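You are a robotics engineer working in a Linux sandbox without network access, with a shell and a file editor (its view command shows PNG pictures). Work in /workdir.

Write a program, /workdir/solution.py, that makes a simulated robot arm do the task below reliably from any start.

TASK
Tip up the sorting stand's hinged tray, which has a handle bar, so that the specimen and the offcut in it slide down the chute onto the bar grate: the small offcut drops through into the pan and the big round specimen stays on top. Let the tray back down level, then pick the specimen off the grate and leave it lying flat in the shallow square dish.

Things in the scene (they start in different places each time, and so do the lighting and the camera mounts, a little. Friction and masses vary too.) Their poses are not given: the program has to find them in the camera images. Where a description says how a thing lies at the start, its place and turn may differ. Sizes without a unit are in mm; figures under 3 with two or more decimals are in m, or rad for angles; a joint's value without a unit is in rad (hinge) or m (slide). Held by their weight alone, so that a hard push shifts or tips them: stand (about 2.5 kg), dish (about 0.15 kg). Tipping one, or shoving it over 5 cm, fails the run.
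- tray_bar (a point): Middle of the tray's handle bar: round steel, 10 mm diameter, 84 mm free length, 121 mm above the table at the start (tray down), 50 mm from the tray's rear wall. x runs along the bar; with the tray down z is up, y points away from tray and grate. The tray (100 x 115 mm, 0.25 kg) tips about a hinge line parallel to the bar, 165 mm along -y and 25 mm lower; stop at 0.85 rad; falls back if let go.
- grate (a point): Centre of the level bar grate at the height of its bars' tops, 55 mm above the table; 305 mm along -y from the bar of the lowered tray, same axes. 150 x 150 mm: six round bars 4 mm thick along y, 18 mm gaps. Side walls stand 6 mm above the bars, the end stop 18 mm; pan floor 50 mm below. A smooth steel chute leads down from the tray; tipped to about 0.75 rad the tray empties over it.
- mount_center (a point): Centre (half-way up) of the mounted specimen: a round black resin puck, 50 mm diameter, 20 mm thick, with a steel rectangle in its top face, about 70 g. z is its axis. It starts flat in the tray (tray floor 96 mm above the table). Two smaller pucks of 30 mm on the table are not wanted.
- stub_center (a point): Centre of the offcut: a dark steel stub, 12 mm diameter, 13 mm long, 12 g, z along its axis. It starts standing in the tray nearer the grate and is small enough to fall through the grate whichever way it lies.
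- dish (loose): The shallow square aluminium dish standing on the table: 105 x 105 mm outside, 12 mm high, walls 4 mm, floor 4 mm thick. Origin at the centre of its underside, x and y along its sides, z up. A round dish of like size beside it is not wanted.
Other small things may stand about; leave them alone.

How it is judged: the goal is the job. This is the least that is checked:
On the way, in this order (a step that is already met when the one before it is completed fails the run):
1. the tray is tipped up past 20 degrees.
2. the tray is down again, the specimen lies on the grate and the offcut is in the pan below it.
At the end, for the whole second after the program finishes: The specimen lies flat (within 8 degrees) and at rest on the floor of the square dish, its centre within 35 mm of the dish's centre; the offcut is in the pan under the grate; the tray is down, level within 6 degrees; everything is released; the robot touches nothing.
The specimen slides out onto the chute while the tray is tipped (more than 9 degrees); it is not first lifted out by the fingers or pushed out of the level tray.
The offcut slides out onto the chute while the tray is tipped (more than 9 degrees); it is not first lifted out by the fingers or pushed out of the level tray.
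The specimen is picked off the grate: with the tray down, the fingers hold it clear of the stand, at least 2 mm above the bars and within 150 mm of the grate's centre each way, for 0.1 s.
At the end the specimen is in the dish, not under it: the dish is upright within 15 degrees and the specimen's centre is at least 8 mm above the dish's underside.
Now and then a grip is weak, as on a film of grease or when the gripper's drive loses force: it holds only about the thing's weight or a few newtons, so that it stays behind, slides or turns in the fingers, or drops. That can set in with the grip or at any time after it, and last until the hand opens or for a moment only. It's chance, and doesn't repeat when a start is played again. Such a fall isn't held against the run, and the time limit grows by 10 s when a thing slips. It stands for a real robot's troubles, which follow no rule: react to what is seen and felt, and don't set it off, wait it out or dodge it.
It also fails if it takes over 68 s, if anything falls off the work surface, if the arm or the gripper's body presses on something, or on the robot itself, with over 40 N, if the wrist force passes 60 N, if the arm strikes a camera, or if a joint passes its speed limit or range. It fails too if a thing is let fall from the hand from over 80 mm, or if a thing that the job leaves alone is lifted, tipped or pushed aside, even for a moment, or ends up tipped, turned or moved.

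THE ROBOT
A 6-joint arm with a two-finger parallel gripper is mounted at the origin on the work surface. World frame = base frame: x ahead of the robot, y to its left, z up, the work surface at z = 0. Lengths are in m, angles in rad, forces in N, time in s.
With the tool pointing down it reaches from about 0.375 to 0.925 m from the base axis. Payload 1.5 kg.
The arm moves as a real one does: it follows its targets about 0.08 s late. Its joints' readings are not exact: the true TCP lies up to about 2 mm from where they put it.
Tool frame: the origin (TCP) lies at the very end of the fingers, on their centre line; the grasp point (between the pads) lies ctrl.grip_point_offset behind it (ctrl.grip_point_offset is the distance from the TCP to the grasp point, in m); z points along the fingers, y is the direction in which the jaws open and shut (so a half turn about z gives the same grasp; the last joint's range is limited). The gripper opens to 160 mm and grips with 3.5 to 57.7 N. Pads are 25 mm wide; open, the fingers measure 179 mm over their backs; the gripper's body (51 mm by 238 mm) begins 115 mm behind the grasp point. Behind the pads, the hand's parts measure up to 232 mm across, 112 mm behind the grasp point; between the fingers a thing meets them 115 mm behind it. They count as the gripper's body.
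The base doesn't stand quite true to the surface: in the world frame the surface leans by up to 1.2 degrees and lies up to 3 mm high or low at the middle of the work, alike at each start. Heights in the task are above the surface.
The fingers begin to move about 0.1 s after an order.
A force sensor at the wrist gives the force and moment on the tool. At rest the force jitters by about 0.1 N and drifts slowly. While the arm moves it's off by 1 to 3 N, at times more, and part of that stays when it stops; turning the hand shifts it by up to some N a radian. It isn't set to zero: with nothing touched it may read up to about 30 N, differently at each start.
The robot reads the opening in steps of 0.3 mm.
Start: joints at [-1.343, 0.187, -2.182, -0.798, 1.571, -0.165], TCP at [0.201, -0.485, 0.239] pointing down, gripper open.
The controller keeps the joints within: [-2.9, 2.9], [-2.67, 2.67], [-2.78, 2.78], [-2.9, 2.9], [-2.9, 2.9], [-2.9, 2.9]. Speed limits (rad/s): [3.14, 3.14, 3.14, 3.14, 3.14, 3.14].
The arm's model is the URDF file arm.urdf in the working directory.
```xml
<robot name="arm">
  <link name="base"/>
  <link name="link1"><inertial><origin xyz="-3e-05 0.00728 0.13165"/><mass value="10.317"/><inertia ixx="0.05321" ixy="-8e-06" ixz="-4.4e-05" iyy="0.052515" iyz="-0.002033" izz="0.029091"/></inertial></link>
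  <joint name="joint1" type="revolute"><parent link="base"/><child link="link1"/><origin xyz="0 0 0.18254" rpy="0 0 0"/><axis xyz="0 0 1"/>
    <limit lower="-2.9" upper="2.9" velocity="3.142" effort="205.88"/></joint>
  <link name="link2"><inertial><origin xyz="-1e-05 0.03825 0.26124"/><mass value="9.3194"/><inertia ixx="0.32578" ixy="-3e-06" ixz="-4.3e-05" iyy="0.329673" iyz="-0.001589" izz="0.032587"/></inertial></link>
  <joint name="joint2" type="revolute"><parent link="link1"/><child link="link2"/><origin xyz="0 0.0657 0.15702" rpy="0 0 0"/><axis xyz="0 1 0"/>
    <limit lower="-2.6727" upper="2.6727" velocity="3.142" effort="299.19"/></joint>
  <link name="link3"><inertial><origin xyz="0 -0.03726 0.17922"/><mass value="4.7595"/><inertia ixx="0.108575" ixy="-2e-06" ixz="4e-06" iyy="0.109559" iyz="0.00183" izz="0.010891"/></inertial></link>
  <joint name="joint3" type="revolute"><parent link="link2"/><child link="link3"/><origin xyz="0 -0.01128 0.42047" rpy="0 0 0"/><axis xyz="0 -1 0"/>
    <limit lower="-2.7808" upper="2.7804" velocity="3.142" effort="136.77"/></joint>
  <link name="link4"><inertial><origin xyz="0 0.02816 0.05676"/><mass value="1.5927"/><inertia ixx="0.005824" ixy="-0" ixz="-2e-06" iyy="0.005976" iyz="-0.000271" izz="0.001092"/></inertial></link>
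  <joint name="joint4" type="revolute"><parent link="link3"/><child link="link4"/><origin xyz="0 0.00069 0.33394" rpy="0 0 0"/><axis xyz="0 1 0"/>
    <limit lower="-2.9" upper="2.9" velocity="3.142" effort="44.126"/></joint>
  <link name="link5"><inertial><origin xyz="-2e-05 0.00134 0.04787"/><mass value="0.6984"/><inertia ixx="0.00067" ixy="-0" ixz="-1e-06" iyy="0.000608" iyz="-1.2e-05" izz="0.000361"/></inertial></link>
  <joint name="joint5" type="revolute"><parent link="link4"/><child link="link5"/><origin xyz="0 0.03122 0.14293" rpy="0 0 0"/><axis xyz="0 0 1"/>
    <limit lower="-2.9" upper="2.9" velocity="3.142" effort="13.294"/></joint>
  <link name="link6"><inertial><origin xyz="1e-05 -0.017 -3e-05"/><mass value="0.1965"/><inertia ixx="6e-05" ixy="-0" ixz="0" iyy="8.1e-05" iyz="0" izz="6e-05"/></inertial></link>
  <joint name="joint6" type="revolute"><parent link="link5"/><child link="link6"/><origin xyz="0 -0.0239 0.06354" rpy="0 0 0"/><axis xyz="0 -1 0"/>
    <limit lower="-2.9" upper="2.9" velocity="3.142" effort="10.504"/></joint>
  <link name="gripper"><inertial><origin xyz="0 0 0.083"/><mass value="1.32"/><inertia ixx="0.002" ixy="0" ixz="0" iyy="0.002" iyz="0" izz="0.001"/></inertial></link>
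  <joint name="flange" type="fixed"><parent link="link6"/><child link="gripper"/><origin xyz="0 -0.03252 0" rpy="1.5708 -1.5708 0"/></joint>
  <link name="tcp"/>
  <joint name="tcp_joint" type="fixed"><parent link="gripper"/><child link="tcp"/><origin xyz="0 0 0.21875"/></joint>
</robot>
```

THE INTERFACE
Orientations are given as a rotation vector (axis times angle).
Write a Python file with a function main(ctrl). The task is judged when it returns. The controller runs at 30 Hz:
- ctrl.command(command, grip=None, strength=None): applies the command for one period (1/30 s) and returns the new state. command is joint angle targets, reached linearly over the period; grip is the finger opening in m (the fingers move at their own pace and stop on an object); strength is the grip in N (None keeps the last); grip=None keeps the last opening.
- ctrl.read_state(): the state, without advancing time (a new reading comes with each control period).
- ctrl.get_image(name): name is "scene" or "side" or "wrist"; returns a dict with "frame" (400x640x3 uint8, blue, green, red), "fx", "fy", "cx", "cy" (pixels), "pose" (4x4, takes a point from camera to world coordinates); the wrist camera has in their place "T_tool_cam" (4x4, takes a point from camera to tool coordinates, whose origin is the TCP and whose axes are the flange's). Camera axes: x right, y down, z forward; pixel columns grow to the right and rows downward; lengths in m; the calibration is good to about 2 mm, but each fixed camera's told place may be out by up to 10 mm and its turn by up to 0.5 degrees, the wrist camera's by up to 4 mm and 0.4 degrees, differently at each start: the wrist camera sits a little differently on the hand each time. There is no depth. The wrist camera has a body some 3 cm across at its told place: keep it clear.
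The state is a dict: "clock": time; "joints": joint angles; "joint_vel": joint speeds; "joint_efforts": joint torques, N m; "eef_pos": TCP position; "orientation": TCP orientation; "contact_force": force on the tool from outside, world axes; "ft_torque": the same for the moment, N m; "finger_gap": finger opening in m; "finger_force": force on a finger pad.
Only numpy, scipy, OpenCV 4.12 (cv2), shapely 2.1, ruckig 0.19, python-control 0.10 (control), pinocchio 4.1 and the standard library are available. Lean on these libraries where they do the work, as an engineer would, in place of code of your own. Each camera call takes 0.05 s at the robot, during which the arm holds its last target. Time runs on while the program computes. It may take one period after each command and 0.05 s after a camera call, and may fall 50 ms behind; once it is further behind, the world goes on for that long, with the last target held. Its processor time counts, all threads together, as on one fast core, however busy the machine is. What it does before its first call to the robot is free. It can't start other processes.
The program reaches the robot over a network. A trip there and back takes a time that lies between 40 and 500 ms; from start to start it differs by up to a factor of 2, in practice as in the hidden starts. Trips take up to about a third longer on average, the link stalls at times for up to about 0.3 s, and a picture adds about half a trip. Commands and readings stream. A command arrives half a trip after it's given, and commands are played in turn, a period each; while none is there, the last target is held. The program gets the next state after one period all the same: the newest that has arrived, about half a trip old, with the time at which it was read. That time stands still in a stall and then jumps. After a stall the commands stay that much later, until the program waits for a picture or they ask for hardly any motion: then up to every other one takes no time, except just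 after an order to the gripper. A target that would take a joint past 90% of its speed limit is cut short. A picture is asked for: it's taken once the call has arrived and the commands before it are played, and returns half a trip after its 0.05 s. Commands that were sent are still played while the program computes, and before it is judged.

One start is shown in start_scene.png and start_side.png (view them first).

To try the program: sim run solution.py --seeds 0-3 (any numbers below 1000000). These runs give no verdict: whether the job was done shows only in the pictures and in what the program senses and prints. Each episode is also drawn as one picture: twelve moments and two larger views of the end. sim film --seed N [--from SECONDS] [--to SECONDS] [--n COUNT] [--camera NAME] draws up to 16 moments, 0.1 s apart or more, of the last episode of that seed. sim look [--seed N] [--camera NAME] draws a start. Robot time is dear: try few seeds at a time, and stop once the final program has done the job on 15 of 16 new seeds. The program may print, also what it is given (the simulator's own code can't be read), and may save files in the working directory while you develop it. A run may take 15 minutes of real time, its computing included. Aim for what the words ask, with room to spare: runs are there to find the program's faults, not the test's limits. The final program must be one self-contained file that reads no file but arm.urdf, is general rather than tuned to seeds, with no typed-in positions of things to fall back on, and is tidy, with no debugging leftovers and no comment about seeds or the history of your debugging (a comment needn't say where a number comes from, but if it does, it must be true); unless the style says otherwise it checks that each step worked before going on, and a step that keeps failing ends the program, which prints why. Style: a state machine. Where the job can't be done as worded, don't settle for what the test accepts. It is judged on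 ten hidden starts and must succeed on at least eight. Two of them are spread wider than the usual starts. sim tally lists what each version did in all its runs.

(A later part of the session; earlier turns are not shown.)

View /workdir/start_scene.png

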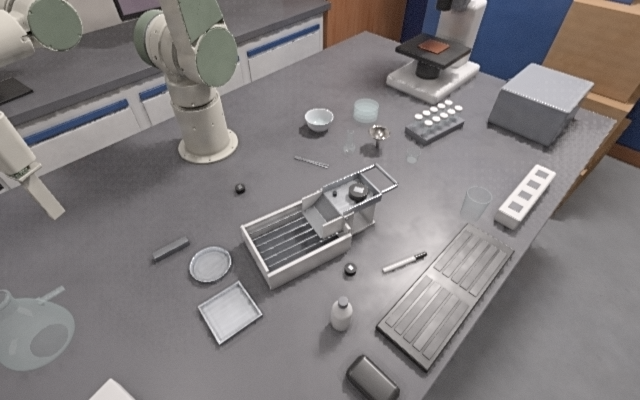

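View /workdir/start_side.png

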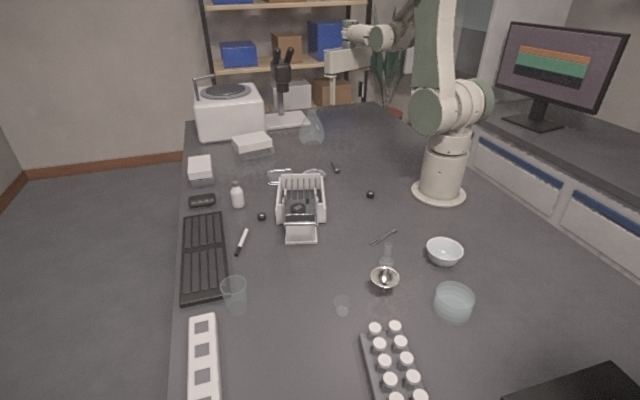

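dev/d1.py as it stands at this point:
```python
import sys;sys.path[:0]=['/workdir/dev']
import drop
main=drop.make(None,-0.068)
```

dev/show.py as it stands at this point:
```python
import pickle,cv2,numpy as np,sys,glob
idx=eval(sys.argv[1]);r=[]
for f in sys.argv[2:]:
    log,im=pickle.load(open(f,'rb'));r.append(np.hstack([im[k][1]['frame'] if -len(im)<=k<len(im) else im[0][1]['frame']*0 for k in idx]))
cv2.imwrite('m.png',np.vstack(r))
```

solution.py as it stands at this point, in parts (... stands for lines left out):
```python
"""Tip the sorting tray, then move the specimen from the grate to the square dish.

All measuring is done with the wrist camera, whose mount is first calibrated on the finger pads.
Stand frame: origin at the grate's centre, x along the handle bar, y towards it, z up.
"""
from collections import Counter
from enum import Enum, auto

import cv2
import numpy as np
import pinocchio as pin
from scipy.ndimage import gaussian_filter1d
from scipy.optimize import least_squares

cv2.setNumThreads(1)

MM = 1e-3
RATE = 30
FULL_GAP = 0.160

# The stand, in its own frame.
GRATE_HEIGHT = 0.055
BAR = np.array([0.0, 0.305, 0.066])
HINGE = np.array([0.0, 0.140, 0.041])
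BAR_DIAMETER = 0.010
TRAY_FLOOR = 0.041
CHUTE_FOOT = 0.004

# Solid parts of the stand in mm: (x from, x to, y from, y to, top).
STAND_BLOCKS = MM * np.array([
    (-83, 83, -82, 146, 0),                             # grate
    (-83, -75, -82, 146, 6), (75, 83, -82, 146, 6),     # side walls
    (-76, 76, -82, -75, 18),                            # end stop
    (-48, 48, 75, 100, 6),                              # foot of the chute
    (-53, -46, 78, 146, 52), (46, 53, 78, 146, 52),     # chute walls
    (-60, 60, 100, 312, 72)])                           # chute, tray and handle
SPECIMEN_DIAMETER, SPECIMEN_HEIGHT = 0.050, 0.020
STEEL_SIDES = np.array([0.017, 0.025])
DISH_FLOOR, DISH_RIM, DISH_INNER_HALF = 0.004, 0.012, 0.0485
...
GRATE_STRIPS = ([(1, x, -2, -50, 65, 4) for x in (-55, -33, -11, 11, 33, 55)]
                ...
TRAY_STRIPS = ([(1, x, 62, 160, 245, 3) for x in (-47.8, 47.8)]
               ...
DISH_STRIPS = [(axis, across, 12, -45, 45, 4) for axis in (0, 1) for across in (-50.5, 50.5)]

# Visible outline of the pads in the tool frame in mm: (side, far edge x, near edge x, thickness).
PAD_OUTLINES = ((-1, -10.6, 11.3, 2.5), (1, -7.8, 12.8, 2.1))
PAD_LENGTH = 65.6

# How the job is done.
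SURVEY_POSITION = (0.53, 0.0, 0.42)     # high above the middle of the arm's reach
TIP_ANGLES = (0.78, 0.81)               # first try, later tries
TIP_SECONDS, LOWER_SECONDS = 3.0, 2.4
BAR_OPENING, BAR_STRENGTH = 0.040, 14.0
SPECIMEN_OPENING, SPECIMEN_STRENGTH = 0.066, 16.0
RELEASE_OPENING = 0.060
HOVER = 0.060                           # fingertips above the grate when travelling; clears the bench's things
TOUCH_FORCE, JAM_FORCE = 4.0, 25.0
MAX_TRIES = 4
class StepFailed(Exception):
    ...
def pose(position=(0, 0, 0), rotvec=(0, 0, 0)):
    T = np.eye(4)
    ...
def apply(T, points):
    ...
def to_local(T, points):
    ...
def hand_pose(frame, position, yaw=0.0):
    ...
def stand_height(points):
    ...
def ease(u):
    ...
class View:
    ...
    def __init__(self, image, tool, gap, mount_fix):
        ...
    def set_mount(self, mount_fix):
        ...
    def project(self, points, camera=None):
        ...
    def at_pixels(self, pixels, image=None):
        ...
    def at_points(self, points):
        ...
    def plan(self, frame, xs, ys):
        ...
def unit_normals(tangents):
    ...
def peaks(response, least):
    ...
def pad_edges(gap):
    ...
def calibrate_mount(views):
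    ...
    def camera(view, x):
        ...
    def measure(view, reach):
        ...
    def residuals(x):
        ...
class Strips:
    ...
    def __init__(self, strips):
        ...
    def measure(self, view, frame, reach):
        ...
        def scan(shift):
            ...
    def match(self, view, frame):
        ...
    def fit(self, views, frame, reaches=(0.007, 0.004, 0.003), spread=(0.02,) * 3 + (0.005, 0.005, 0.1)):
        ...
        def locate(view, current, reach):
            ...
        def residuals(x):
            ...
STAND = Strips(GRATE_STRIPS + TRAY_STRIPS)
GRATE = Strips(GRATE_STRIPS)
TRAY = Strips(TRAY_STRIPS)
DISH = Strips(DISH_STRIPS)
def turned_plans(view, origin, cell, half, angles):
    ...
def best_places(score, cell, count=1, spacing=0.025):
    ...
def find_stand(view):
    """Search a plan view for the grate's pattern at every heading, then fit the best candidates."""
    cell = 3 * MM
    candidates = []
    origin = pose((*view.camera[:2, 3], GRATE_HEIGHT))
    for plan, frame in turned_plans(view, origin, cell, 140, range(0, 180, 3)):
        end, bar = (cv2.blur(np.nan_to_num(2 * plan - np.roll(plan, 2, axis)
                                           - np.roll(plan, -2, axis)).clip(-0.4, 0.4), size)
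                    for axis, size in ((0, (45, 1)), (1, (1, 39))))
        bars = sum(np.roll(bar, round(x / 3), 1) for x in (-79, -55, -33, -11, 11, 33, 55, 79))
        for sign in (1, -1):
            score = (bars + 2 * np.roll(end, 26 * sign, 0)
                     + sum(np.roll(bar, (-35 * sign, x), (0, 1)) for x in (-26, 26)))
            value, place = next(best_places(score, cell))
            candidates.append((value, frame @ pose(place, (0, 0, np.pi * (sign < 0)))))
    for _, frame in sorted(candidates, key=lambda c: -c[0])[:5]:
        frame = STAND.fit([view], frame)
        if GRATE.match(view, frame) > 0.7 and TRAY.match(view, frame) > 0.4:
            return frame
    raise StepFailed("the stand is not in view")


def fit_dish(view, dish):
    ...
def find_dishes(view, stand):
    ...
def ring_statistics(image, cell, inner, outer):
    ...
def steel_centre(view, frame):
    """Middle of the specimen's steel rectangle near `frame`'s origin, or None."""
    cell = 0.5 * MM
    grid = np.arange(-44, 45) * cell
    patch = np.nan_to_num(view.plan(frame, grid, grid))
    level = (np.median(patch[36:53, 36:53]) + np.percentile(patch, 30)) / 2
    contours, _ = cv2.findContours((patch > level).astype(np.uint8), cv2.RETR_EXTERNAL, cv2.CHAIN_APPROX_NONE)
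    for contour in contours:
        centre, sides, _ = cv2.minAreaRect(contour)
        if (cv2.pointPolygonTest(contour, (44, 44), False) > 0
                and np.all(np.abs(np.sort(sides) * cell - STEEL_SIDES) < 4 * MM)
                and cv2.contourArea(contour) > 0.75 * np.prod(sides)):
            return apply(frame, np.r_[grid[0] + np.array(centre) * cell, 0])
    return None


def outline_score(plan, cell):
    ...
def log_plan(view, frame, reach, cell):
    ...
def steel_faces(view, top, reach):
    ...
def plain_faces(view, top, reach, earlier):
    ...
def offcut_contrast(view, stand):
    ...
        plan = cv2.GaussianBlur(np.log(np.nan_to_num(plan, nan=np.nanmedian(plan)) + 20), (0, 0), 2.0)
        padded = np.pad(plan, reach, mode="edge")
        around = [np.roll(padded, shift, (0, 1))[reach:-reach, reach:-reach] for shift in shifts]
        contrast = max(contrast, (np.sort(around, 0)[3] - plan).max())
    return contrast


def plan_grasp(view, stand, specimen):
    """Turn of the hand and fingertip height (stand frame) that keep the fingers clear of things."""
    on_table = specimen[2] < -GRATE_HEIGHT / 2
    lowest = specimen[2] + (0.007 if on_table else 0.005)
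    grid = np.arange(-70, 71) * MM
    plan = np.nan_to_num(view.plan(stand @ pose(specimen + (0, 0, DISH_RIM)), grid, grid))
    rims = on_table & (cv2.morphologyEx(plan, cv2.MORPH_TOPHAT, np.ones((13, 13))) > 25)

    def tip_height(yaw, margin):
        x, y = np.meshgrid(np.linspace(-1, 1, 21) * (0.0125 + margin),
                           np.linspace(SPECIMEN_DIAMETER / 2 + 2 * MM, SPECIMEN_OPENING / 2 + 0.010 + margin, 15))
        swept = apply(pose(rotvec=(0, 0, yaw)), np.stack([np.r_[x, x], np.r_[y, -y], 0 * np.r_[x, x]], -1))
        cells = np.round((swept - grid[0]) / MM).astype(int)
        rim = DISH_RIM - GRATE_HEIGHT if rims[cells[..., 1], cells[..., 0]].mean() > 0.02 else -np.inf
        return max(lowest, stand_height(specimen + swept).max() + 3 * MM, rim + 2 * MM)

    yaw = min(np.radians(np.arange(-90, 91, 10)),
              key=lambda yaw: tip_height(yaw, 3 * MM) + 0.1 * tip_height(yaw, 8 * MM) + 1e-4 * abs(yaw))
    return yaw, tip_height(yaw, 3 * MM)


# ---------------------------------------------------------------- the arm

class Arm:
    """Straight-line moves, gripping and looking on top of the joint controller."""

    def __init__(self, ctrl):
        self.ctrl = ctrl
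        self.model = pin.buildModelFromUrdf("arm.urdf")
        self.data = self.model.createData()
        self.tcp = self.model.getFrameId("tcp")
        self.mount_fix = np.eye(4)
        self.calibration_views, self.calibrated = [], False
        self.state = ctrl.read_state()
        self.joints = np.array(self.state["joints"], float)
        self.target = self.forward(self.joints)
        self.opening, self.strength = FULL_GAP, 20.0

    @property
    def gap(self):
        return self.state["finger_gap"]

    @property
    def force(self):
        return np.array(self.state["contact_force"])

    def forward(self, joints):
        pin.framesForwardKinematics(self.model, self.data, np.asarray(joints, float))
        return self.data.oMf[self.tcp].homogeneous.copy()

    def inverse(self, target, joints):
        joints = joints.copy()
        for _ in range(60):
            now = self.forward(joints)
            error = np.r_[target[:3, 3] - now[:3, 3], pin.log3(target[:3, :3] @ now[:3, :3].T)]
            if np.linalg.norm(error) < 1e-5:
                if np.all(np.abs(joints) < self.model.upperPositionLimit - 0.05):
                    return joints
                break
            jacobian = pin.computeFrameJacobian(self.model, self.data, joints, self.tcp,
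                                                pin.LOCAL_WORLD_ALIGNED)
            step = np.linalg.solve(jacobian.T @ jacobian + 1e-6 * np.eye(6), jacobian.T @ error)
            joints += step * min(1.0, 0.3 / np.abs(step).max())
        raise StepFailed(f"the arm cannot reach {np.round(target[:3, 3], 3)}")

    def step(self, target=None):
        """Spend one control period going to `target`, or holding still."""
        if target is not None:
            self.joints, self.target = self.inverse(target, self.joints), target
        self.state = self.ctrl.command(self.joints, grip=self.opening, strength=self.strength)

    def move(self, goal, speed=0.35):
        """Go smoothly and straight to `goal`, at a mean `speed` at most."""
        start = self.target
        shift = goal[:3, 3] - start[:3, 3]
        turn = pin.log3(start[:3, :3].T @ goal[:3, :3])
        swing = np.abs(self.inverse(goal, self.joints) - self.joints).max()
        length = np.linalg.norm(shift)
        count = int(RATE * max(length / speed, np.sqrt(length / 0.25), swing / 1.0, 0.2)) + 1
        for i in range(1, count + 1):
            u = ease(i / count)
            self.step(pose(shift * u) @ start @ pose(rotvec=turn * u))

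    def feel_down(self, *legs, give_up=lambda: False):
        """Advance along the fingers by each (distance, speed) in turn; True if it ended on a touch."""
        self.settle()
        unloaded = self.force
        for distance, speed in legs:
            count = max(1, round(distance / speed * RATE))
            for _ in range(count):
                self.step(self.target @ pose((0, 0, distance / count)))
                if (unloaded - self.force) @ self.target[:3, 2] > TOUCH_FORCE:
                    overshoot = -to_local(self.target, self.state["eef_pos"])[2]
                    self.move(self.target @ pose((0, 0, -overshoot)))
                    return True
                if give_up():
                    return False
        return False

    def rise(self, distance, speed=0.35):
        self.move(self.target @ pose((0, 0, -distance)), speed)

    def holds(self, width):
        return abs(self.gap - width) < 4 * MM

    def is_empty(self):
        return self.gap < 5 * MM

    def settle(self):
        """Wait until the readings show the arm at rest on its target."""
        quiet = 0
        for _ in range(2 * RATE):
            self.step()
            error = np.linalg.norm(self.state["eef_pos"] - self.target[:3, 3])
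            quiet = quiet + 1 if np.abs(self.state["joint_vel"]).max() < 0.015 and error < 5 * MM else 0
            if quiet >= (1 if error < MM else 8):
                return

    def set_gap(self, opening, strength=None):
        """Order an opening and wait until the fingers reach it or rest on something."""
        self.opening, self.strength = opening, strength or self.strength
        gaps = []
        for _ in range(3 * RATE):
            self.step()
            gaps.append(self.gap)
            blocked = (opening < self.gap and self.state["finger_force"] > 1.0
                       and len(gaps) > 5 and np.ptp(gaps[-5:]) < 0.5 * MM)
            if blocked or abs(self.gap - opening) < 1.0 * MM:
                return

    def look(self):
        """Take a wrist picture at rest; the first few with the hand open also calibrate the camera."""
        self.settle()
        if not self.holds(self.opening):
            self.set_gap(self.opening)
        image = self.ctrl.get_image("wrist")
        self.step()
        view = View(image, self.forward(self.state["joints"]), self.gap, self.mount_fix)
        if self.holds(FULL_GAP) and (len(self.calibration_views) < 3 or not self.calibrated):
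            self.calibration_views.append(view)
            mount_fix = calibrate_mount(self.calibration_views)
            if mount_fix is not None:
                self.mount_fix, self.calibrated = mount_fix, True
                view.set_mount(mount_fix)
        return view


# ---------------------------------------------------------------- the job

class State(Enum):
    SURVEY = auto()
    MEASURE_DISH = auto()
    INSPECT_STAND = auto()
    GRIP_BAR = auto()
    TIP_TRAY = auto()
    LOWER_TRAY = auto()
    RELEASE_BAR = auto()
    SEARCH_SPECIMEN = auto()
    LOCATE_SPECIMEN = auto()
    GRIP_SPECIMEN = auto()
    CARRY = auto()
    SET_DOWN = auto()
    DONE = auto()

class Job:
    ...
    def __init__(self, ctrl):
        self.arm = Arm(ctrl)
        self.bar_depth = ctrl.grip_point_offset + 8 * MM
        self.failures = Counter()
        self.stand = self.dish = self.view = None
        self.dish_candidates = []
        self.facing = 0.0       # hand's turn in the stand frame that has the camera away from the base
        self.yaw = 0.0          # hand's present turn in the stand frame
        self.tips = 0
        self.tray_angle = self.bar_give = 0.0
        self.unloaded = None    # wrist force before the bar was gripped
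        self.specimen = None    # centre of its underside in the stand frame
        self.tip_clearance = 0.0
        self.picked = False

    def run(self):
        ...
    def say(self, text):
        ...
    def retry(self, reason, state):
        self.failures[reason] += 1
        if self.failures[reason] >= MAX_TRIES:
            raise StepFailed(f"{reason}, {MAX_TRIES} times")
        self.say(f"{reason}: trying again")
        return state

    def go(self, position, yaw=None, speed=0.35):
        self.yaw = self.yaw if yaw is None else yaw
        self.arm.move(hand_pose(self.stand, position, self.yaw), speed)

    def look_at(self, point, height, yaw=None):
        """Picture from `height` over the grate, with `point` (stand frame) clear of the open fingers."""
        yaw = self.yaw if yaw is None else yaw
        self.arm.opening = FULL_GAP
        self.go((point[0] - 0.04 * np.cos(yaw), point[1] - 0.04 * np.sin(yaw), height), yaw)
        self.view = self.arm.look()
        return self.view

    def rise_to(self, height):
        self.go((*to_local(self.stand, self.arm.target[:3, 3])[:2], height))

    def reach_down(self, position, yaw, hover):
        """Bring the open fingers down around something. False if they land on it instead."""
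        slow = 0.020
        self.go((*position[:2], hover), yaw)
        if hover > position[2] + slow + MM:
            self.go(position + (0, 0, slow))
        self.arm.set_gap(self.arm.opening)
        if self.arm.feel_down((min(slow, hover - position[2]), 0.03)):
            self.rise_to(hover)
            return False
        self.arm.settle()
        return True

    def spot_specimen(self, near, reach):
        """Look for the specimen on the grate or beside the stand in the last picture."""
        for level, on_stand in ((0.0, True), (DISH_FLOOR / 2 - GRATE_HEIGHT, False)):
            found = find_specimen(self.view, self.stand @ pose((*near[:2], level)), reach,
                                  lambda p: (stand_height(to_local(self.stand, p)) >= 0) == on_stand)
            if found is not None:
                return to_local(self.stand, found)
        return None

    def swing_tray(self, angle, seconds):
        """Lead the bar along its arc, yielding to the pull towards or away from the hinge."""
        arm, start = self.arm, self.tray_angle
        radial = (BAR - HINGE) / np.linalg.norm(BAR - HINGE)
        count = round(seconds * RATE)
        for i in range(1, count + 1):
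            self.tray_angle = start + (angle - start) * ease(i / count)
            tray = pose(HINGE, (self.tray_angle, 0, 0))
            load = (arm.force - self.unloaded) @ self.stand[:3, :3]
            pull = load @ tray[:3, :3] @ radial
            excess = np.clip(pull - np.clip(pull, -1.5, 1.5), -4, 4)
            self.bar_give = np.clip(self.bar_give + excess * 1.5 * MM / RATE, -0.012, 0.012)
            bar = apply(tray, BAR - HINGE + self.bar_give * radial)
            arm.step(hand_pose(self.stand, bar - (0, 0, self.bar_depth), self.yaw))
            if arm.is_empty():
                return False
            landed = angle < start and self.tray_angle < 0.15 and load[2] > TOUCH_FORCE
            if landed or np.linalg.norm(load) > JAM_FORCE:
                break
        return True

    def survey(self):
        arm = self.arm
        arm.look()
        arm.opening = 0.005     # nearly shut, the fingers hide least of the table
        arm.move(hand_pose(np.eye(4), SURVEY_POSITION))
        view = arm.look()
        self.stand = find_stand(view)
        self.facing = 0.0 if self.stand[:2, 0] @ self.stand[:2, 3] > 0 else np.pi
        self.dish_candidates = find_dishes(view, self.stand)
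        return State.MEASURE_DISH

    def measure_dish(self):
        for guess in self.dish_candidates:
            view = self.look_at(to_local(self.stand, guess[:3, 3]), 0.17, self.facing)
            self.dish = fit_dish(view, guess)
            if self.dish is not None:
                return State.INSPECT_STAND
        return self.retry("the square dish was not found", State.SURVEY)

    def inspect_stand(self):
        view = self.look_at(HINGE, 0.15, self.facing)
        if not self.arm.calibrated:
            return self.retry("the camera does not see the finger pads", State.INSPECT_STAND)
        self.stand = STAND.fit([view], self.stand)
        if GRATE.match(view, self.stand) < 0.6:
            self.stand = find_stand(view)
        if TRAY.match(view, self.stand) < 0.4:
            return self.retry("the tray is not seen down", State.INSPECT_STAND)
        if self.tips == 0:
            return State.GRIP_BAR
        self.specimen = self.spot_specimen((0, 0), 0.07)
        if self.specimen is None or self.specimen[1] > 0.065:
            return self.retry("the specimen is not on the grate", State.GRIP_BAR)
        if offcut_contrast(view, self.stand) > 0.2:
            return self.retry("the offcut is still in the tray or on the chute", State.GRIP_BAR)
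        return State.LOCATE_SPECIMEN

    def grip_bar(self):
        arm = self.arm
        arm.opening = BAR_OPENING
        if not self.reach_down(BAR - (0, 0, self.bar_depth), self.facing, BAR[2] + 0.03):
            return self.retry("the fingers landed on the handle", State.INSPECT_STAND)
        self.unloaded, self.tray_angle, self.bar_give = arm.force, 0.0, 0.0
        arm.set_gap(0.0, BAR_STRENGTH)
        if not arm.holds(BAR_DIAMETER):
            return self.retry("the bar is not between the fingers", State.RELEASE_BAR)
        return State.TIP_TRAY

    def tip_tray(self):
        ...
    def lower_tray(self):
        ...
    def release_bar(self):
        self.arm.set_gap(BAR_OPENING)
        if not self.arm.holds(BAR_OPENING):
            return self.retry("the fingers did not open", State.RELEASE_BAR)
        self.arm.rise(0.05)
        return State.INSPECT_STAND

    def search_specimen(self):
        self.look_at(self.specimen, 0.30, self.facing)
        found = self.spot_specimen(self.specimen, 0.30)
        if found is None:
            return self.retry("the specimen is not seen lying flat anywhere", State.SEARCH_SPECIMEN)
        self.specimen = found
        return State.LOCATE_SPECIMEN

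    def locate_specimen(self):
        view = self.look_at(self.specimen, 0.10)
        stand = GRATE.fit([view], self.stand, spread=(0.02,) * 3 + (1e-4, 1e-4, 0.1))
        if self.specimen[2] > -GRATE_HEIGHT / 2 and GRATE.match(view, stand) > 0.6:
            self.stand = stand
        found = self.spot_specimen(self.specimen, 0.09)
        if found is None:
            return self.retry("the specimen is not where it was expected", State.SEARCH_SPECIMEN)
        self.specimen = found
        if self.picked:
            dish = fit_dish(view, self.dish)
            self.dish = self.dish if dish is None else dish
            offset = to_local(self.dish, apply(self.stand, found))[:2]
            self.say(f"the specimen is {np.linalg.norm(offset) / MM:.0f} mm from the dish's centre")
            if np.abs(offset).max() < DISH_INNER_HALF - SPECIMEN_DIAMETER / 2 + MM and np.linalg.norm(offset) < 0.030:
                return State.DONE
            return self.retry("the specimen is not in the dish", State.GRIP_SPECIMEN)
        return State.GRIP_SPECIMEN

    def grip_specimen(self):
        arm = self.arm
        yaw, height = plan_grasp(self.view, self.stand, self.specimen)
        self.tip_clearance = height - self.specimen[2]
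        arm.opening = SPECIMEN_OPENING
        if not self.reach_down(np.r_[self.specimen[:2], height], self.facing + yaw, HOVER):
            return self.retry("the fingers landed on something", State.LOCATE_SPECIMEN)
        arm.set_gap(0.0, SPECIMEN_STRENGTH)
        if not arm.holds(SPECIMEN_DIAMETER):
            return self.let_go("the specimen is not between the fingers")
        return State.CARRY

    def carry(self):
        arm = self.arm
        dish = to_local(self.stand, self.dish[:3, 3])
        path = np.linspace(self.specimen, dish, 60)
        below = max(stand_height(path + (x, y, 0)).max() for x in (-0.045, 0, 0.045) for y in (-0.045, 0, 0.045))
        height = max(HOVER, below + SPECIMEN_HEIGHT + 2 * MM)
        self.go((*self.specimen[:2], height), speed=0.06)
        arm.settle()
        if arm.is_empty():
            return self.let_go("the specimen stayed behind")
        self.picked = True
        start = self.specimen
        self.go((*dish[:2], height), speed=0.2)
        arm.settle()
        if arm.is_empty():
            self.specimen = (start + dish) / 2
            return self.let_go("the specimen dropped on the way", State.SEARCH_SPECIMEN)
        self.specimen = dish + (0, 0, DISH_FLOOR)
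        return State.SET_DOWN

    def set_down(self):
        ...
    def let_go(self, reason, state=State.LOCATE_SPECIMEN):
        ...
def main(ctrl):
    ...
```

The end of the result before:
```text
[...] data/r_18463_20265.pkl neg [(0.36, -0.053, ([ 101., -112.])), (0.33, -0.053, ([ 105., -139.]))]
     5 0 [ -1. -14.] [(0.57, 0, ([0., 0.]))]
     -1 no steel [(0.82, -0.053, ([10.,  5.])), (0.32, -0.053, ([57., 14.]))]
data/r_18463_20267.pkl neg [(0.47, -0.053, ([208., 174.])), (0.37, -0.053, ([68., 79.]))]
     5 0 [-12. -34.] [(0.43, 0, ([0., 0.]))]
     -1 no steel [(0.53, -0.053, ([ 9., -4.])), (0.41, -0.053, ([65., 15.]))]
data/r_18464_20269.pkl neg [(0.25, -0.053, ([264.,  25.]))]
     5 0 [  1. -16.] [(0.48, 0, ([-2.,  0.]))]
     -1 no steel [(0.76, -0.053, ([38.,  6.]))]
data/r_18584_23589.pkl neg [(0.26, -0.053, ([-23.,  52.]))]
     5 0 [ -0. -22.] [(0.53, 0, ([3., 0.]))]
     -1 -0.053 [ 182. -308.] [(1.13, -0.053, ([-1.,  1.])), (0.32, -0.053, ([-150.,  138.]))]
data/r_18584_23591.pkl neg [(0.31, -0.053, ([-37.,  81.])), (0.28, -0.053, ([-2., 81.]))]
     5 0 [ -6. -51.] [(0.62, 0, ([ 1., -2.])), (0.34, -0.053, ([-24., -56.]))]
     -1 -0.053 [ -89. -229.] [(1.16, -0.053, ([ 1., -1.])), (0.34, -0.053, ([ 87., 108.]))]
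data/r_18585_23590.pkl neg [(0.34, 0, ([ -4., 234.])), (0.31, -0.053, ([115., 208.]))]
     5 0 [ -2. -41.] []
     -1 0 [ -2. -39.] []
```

```bash
cd /workdir; python - <<'E'
s=open('solution.py').read()
def rep(a,b,n=1):
    global s
    assert s.count(a)==n,(a,s.count(a))
    s=s.replace(a,b)
def between(a,b,new):
    global s
    i=s.index(a);j=s.index(b,i);s=s[:i]+new+s[j:]
between("def plan_grasp","# ---------------------------------------------------------------- the arm",'''def plan_grasp(view, earlier, stand, specimen):
    """Turn of the hand and fingertip height (stand frame) that keep the fingers clear of things.

    The stand's shape is known. Beside it, thin bright lines count as a dish's rim, and edges in the
    `earlier` picture as things to keep away from.
    """
    on_table = specimen[2] < -GRATE_HEIGHT / 2
    lowest = specimen[2] + (0.007 if on_table else 0.005)
    grid = np.arange(-70, 71) * MM
    now, before = (np.nan_to_num(v.plan(stand @ pose(specimen + (0, 0, DISH_RIM)), grid, grid))
                   for v in (view, earlier))
    rims = on_table & (cv2.morphologyEx(now, cv2.MORPH_TOPHAT, np.ones((13, 13))) > 25)
    things = on_table & (cv2.morphologyEx(before, cv2.MORPH_GRADIENT, np.ones((7, 7))) > 22)

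    def swept(yaw, margin):
        """Points under the closing fingers, relative to the specimen."""
        x, y = np.meshgrid(np.linspace(-1, 1, 21) * (FINGER_WIDTH / 2 + margin),
                           np.linspace(SPECIMEN_DIAMETER / 2 + 2 * MM,
                                       SPECIMEN_OPENING / 2 + FINGER_THICKNESS + margin, 15))
        x, y = np.r_[x, x], np.r_[y, -y]
        return apply(pose(rotvec=(0, 0, yaw)), np.stack([x, y, 0 * x], -1))

    def share(mask, points):
        cells = np.round((points - grid[0]) / MM).astype(int)
        return mask[cells[..., 1], cells[..., 0]].mean()

    def tip_height(points):
        rim = DISH_RIM - GRATE_HEIGHT if share(rims, points) > 0.02 else -np.inf
        return max(lowest, stand_height(specimen + points).max() + 3 * MM, rim + 2 * MM)

    def cost(yaw):
        near, wide = swept(yaw, 3 * MM), swept(yaw, 8 * MM)
        return tip_height(near) + 0.1 * tip_height(wide) + 0.02 * share(things, wide) + 1e-4 * abs(yaw)

    yaw = min(np.radians(np.arange(-90, 91, 10)), key=cost)
    return yaw, tip_height(swept(yaw, 3 * MM))


''')
rep("FULL_GAP = 0.160\n","FULL_GAP = 0.160\nFINGER_WIDTH, FINGER_THICKNESS = 0.025, 0.010\n")
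rep('''        self.state = self.ctrl.command(self.joints, grip=self.opening, strength=self.strength)
''','''        self.state = self.ctrl.command(self.joints, grip=self.opening, strength=self.strength)
        if self.state["finger_force"] > 1.0:
            self.last_held_at = np.array(self.state["eef_pos"])
''')
rep('''        self.opening, self.strength = FULL_GAP, 20.0
''','''        self.opening, self.strength = FULL_GAP, 20.0
        self.last_held_at = self.target[:3, 3]
''')
between("    def look_at","    def rise_to",'''    def look_at(self, point, height, yaw=None):
        """Picture from `height` over the grate, with `point` (stand frame) clear of the open fingers.

        After a miss it is taken from one side or the other, which moves glare and shadows.
        """
        yaw = self.yaw if yaw is None else yaw
        offset = apply(pose(rotvec=(0, 0, yaw)), (-0.04, (0.0, 0.08, -0.08)[self.misses % 3], 0))
        self.arm.opening = FULL_GAP
        self.go((*(point + offset)[:2], height), yaw)
        self.view = self.arm.look()
        return self.view

''')
rep('''    def go(self''','''    def look_again(self, reason, state):
        self.misses += 1
        return self.retry(reason, state)

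    def go(self''')
between("    def spot_specimen","    def swing_tray",'''    def spot_specimen(self, near, reach):
        """The specimen's place, on the grate or beside the stand, in the last picture; or None."""
        for find in (steel_faces, partial(plain_faces, earlier=self.survey_view)):
            found = []
            for level in (0.0, DISH_FLOOR / 2 - GRATE_HEIGHT):
                for score, face in find(self.view, self.stand @ pose((*near[:2], level + SPECIMEN_HEIGHT)), reach):
                    place = to_local(self.stand, face) - (0, 0, SPECIMEN_HEIGHT)
                    if abs(stand_height(place) - level) < SPECIMEN_HEIGHT:
                        found.append((score, place))
            if found:
                return max(found, key=lambda f: f[0])[1]
        return None

''')
rep("from enum import Enum, auto\n","from enum import Enum, auto\nfrom functools import partial\n")
rep("        self.stand = self.dish = self.view = None\n","        self.misses = 0         # pictures in a row that did not show what was looked for\n        self.stand = self.dish = self.view = self.survey_view = None\n")
rep('''        view = arm.look()
        self.stand = find_stand(view)
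''','''        view = self.survey_view = arm.look()
        self.stand = find_stand(view)
        if self.stand is None:
            return self.look_again("the stand was not found", State.SURVEY)
''')
rep('''        arm.move(hand_pose(np.eye(4), SURVEY_POSITION))''','''        arm.move(hand_pose(np.eye(4), np.add(SURVEY_POSITION, (0, SIDESTEPS[self.misses % 3], 0))))''')
rep("(0.0, 0.08, -0.08)[self.misses % 3]","SIDESTEPS[self.misses % 3]")
rep("TIP_ANGLES =","SIDESTEPS = (0.0, 0.08, -0.08)          # of the camera, for successive tries at a picture\nTIP_ANGLES =")
rep('''    raise StepFailed("the stand is not in view")''','''    return None''')
rep('''then fit the best candidates."""''','''then fit the best candidates."""''')
between("    def measure_dish","    def grip_bar",'''    def measure_dish(self):
        for guess in self.dish_candidates:
            view = self.look_at(to_local(self.stand, guess[:3, 3]), 0.17, self.facing)
            self.dish = fit_dish(view, guess)
            if self.dish is not None:
                self.misses = 0
                return State.INSPECT_STAND
        return self.look_again("the square dish was not found", State.SURVEY)

    def inspect_stand(self):
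        view = self.look_at(HINGE, 0.15, self.facing)
        if not self.arm.calibrated:
            return self.look_again("the camera does not see the finger pads", State.INSPECT_STAND)
        stand = STAND.fit([view], self.stand)
        if GRATE.match(view, stand) < 0.75:
            stand = find_stand(view)
        if stand is None or TRAY.match(view, stand) < 0.4:
            return self.look_again("the stand is not seen with its tray down", State.INSPECT_STAND)
        self.stand = stand
        if self.tips == 0:
            self.misses = 0
            return State.GRIP_BAR
        if steel_faces(view, stand @ pose((0, TRAY_MIDDLE, TRAY_FLOOR + SPECIMEN_HEIGHT)), 0.04):
            return self.retry("the specimen is still in the tray", State.GRIP_BAR)
        if offcut_contrast(view, stand) > 0.2:
            return self.look_again("the offcut is still in the tray or on the chute", State.GRIP_BAR)
        found = self.spot_specimen((0, 0), 0.07)
        self.specimen, self.misses = np.zeros(3) if found is None else found, 0
        return State.LOCATE_SPECIMEN

''')
rep("TRAY_FLOOR = 0.041","TRAY_FLOOR, TRAY_MIDDLE = 0.041, 0.197")
between("    def search_specimen","    def grip_specimen",'''    def search_specimen(self):
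        height, reach = (0.18, 0.14) if self.misses == 0 else (0.30, 0.30)
        self.look_at(self.specimen, height)
        found = self.spot_specimen(self.specimen, reach)
        if found is None:
            return self.look_again("the specimen is not seen lying flat anywhere", State.SEARCH_SPECIMEN)
        self.specimen = found
        return State.LOCATE_SPECIMEN

    def locate_specimen(self):
        view = self.look_at(self.specimen, 0.10)
        if stand_height(self.specimen) >= 0:
            stand = GRATE.fit([view], self.stand, spread=(0.02,) * 3 + (1e-4, 1e-4, 0.1))
            if GRATE.match(view, stand) > 0.6:
                self.stand = stand
        found = self.spot_specimen(self.specimen, 0.06)
        if found is None:
            return self.look_again("the specimen is not where it was expected", State.SEARCH_SPECIMEN)
        self.specimen = found
        if self.picked:
            return State.CHECK_DISH
        if np.abs(found[:2]).max() > GRATE_HALF:
            return self.look_again("the specimen is not on the grate", State.INSPECT_STAND)
        return State.GRIP_SPECIMEN

    def check_dish(self):
        """Done if the specimen is wholly inside the dish's walls, where it can only lie flat."""
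        dish = fit_dish(self.view, self.dish)
        if dish is not None:
            self.dish = dish
        offset = to_local(self.dish, apply(self.stand, self.specimen))[:2]
        self.say(f"the specimen is {np.linalg.norm(offset) / MM:.0f} mm from the dish's centre")
        if np.abs(offset).max() < DISH_INNER_HALF - SPECIMEN_DIAMETER / 2 - 2 * MM:
            return State.DONE
        return self.retry("the specimen is not in the dish", State.GRIP_SPECIMEN)

''')
rep("    SET_DOWN = auto()\n","    SET_DOWN = auto()\n    CHECK_DISH = auto()\n")
rep("GRATE_HEIGHT = 0.055","GRATE_HEIGHT, GRATE_HALF = 0.055, 0.075")
rep("plan_grasp(self.view, self.stand, self.specimen)","plan_grasp(self.view, self.survey_view, self.stand, self.specimen)")
rep('''            return self.let_go("the specimen is not between the fingers")
''','''            self.misses += 1
            return self.let_go("the specimen is not between the fingers")
        self.misses = 0
''')
rep('''        start = self.specimen
''','')
rep("            self.specimen = (start + dish) / 2\n","            self.specimen = to_local(self.stand, arm.last_held_at)\n")
open('solution.py','w').write(s)
E
mv data/r_* data/b; sim run dev/d1.py --seeds 12-14,16 | grep -v -E ' s  [A-Z_]+$';python dev/show.py "(6,7,-1)" data/r_*
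```

View /workdir/m.png

```text
seed 12: ran (43.47 s, 0.25 s of it while the program computed)
  peaks (forces smoothed over 0.04 s; joint_speed as a share of its limit): {'wrist_N': 10.01, 'joint_speed': 0.59}
  printed:
    data/r_18988_26814.pkl
    >> drop puck [ 0.00603956 -0.07330482  0.06      ] 0.27722305700656474
     25.6 s  the specimen dropped on the way: trying again
     28.6 s  the specimen is 227 mm from the dish's centre
     28.6 s  the specimen is not in the dish: trying again
     42.1 s  the specimen is 6 mm from the dish's centre
     42.1 s  done: the specimen lies in the square dish
seed 13: ran (42.89 s, 0.18 s of it while the program computed)
  peaks (forces smoothed over 0.04 s; joint_speed as a share of its limit): {'wrist_N': 8.85, 'joint_speed': 0.58}
  printed:
    data/r_18988_26815.pkl
    >> drop puck [-0.00251325 -0.07316924  0.06      ] 0.2359469202564145
     26.9 s  the specimen dropped on the way: trying again
     30.0 s  the specimen is 186 mm from the dish's centre
     30.0 s  the specimen is not in the dish: trying again
     41.5 s  the specimen is 3 mm from the dish's centre
     41.5 s  done: the specimen lies in the square dish
seed 14: ran (42.57 s, 0.15 s of it while the program computed)
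  peaks (forces smoothed over 0.04 s; joint_speed as a share of its limit): {'wrist_N': 5.65, 'joint_speed': 0.58}
  printed:
    data/r_18988_26820.pkl
    >> drop puck [ 0.02206498 -0.0716178   0.06      ] 0.2076806839303027
     25.6 s  the specimen dropped on the way: trying again
     28.5 s  the specimen is 165 mm from the dish's centre
     28.5 s  the specimen is not in the dish: trying again
     38.9 s  the dish's floor was not felt
     41.2 s  the specimen is 4 mm from the dish's centre
     41.2 s  done: the specimen lies in the square dish
seed 16: ran (41.68 s, 0.16 s of it while the program computed)
  peaks (forces smoothed over 0.04 s; joint_speed as a share of its limit): {'wrist_N': 13.45, 'joint_speed': 0.59}
  printed:
    data/r_18988_26821.pkl
    >> drop puck [ 0.01293617 -0.0724986   0.06      ] 0.16397974931577164
     25.9 s  the specimen dropped on the way: trying again
     28.9 s  the specimen is 113 mm from the dish's centre
     28.9 s  the specimen is not in the dish: trying again
     40.3 s  the specimen is 3 mm from the dish's centre
     40.3 s  done: the specimen lies in the square dish
seed 12 drawn, picture: /workdir/pics/film_32_12.png
seed 13 drawn, picture: /workdir/pics/film_32_13.png
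seed 14 drawn, picture: /workdir/pics/film_32_14.png
seed 16 drawn, picture: /workdir/pics/film_32_16.png
4 run
```

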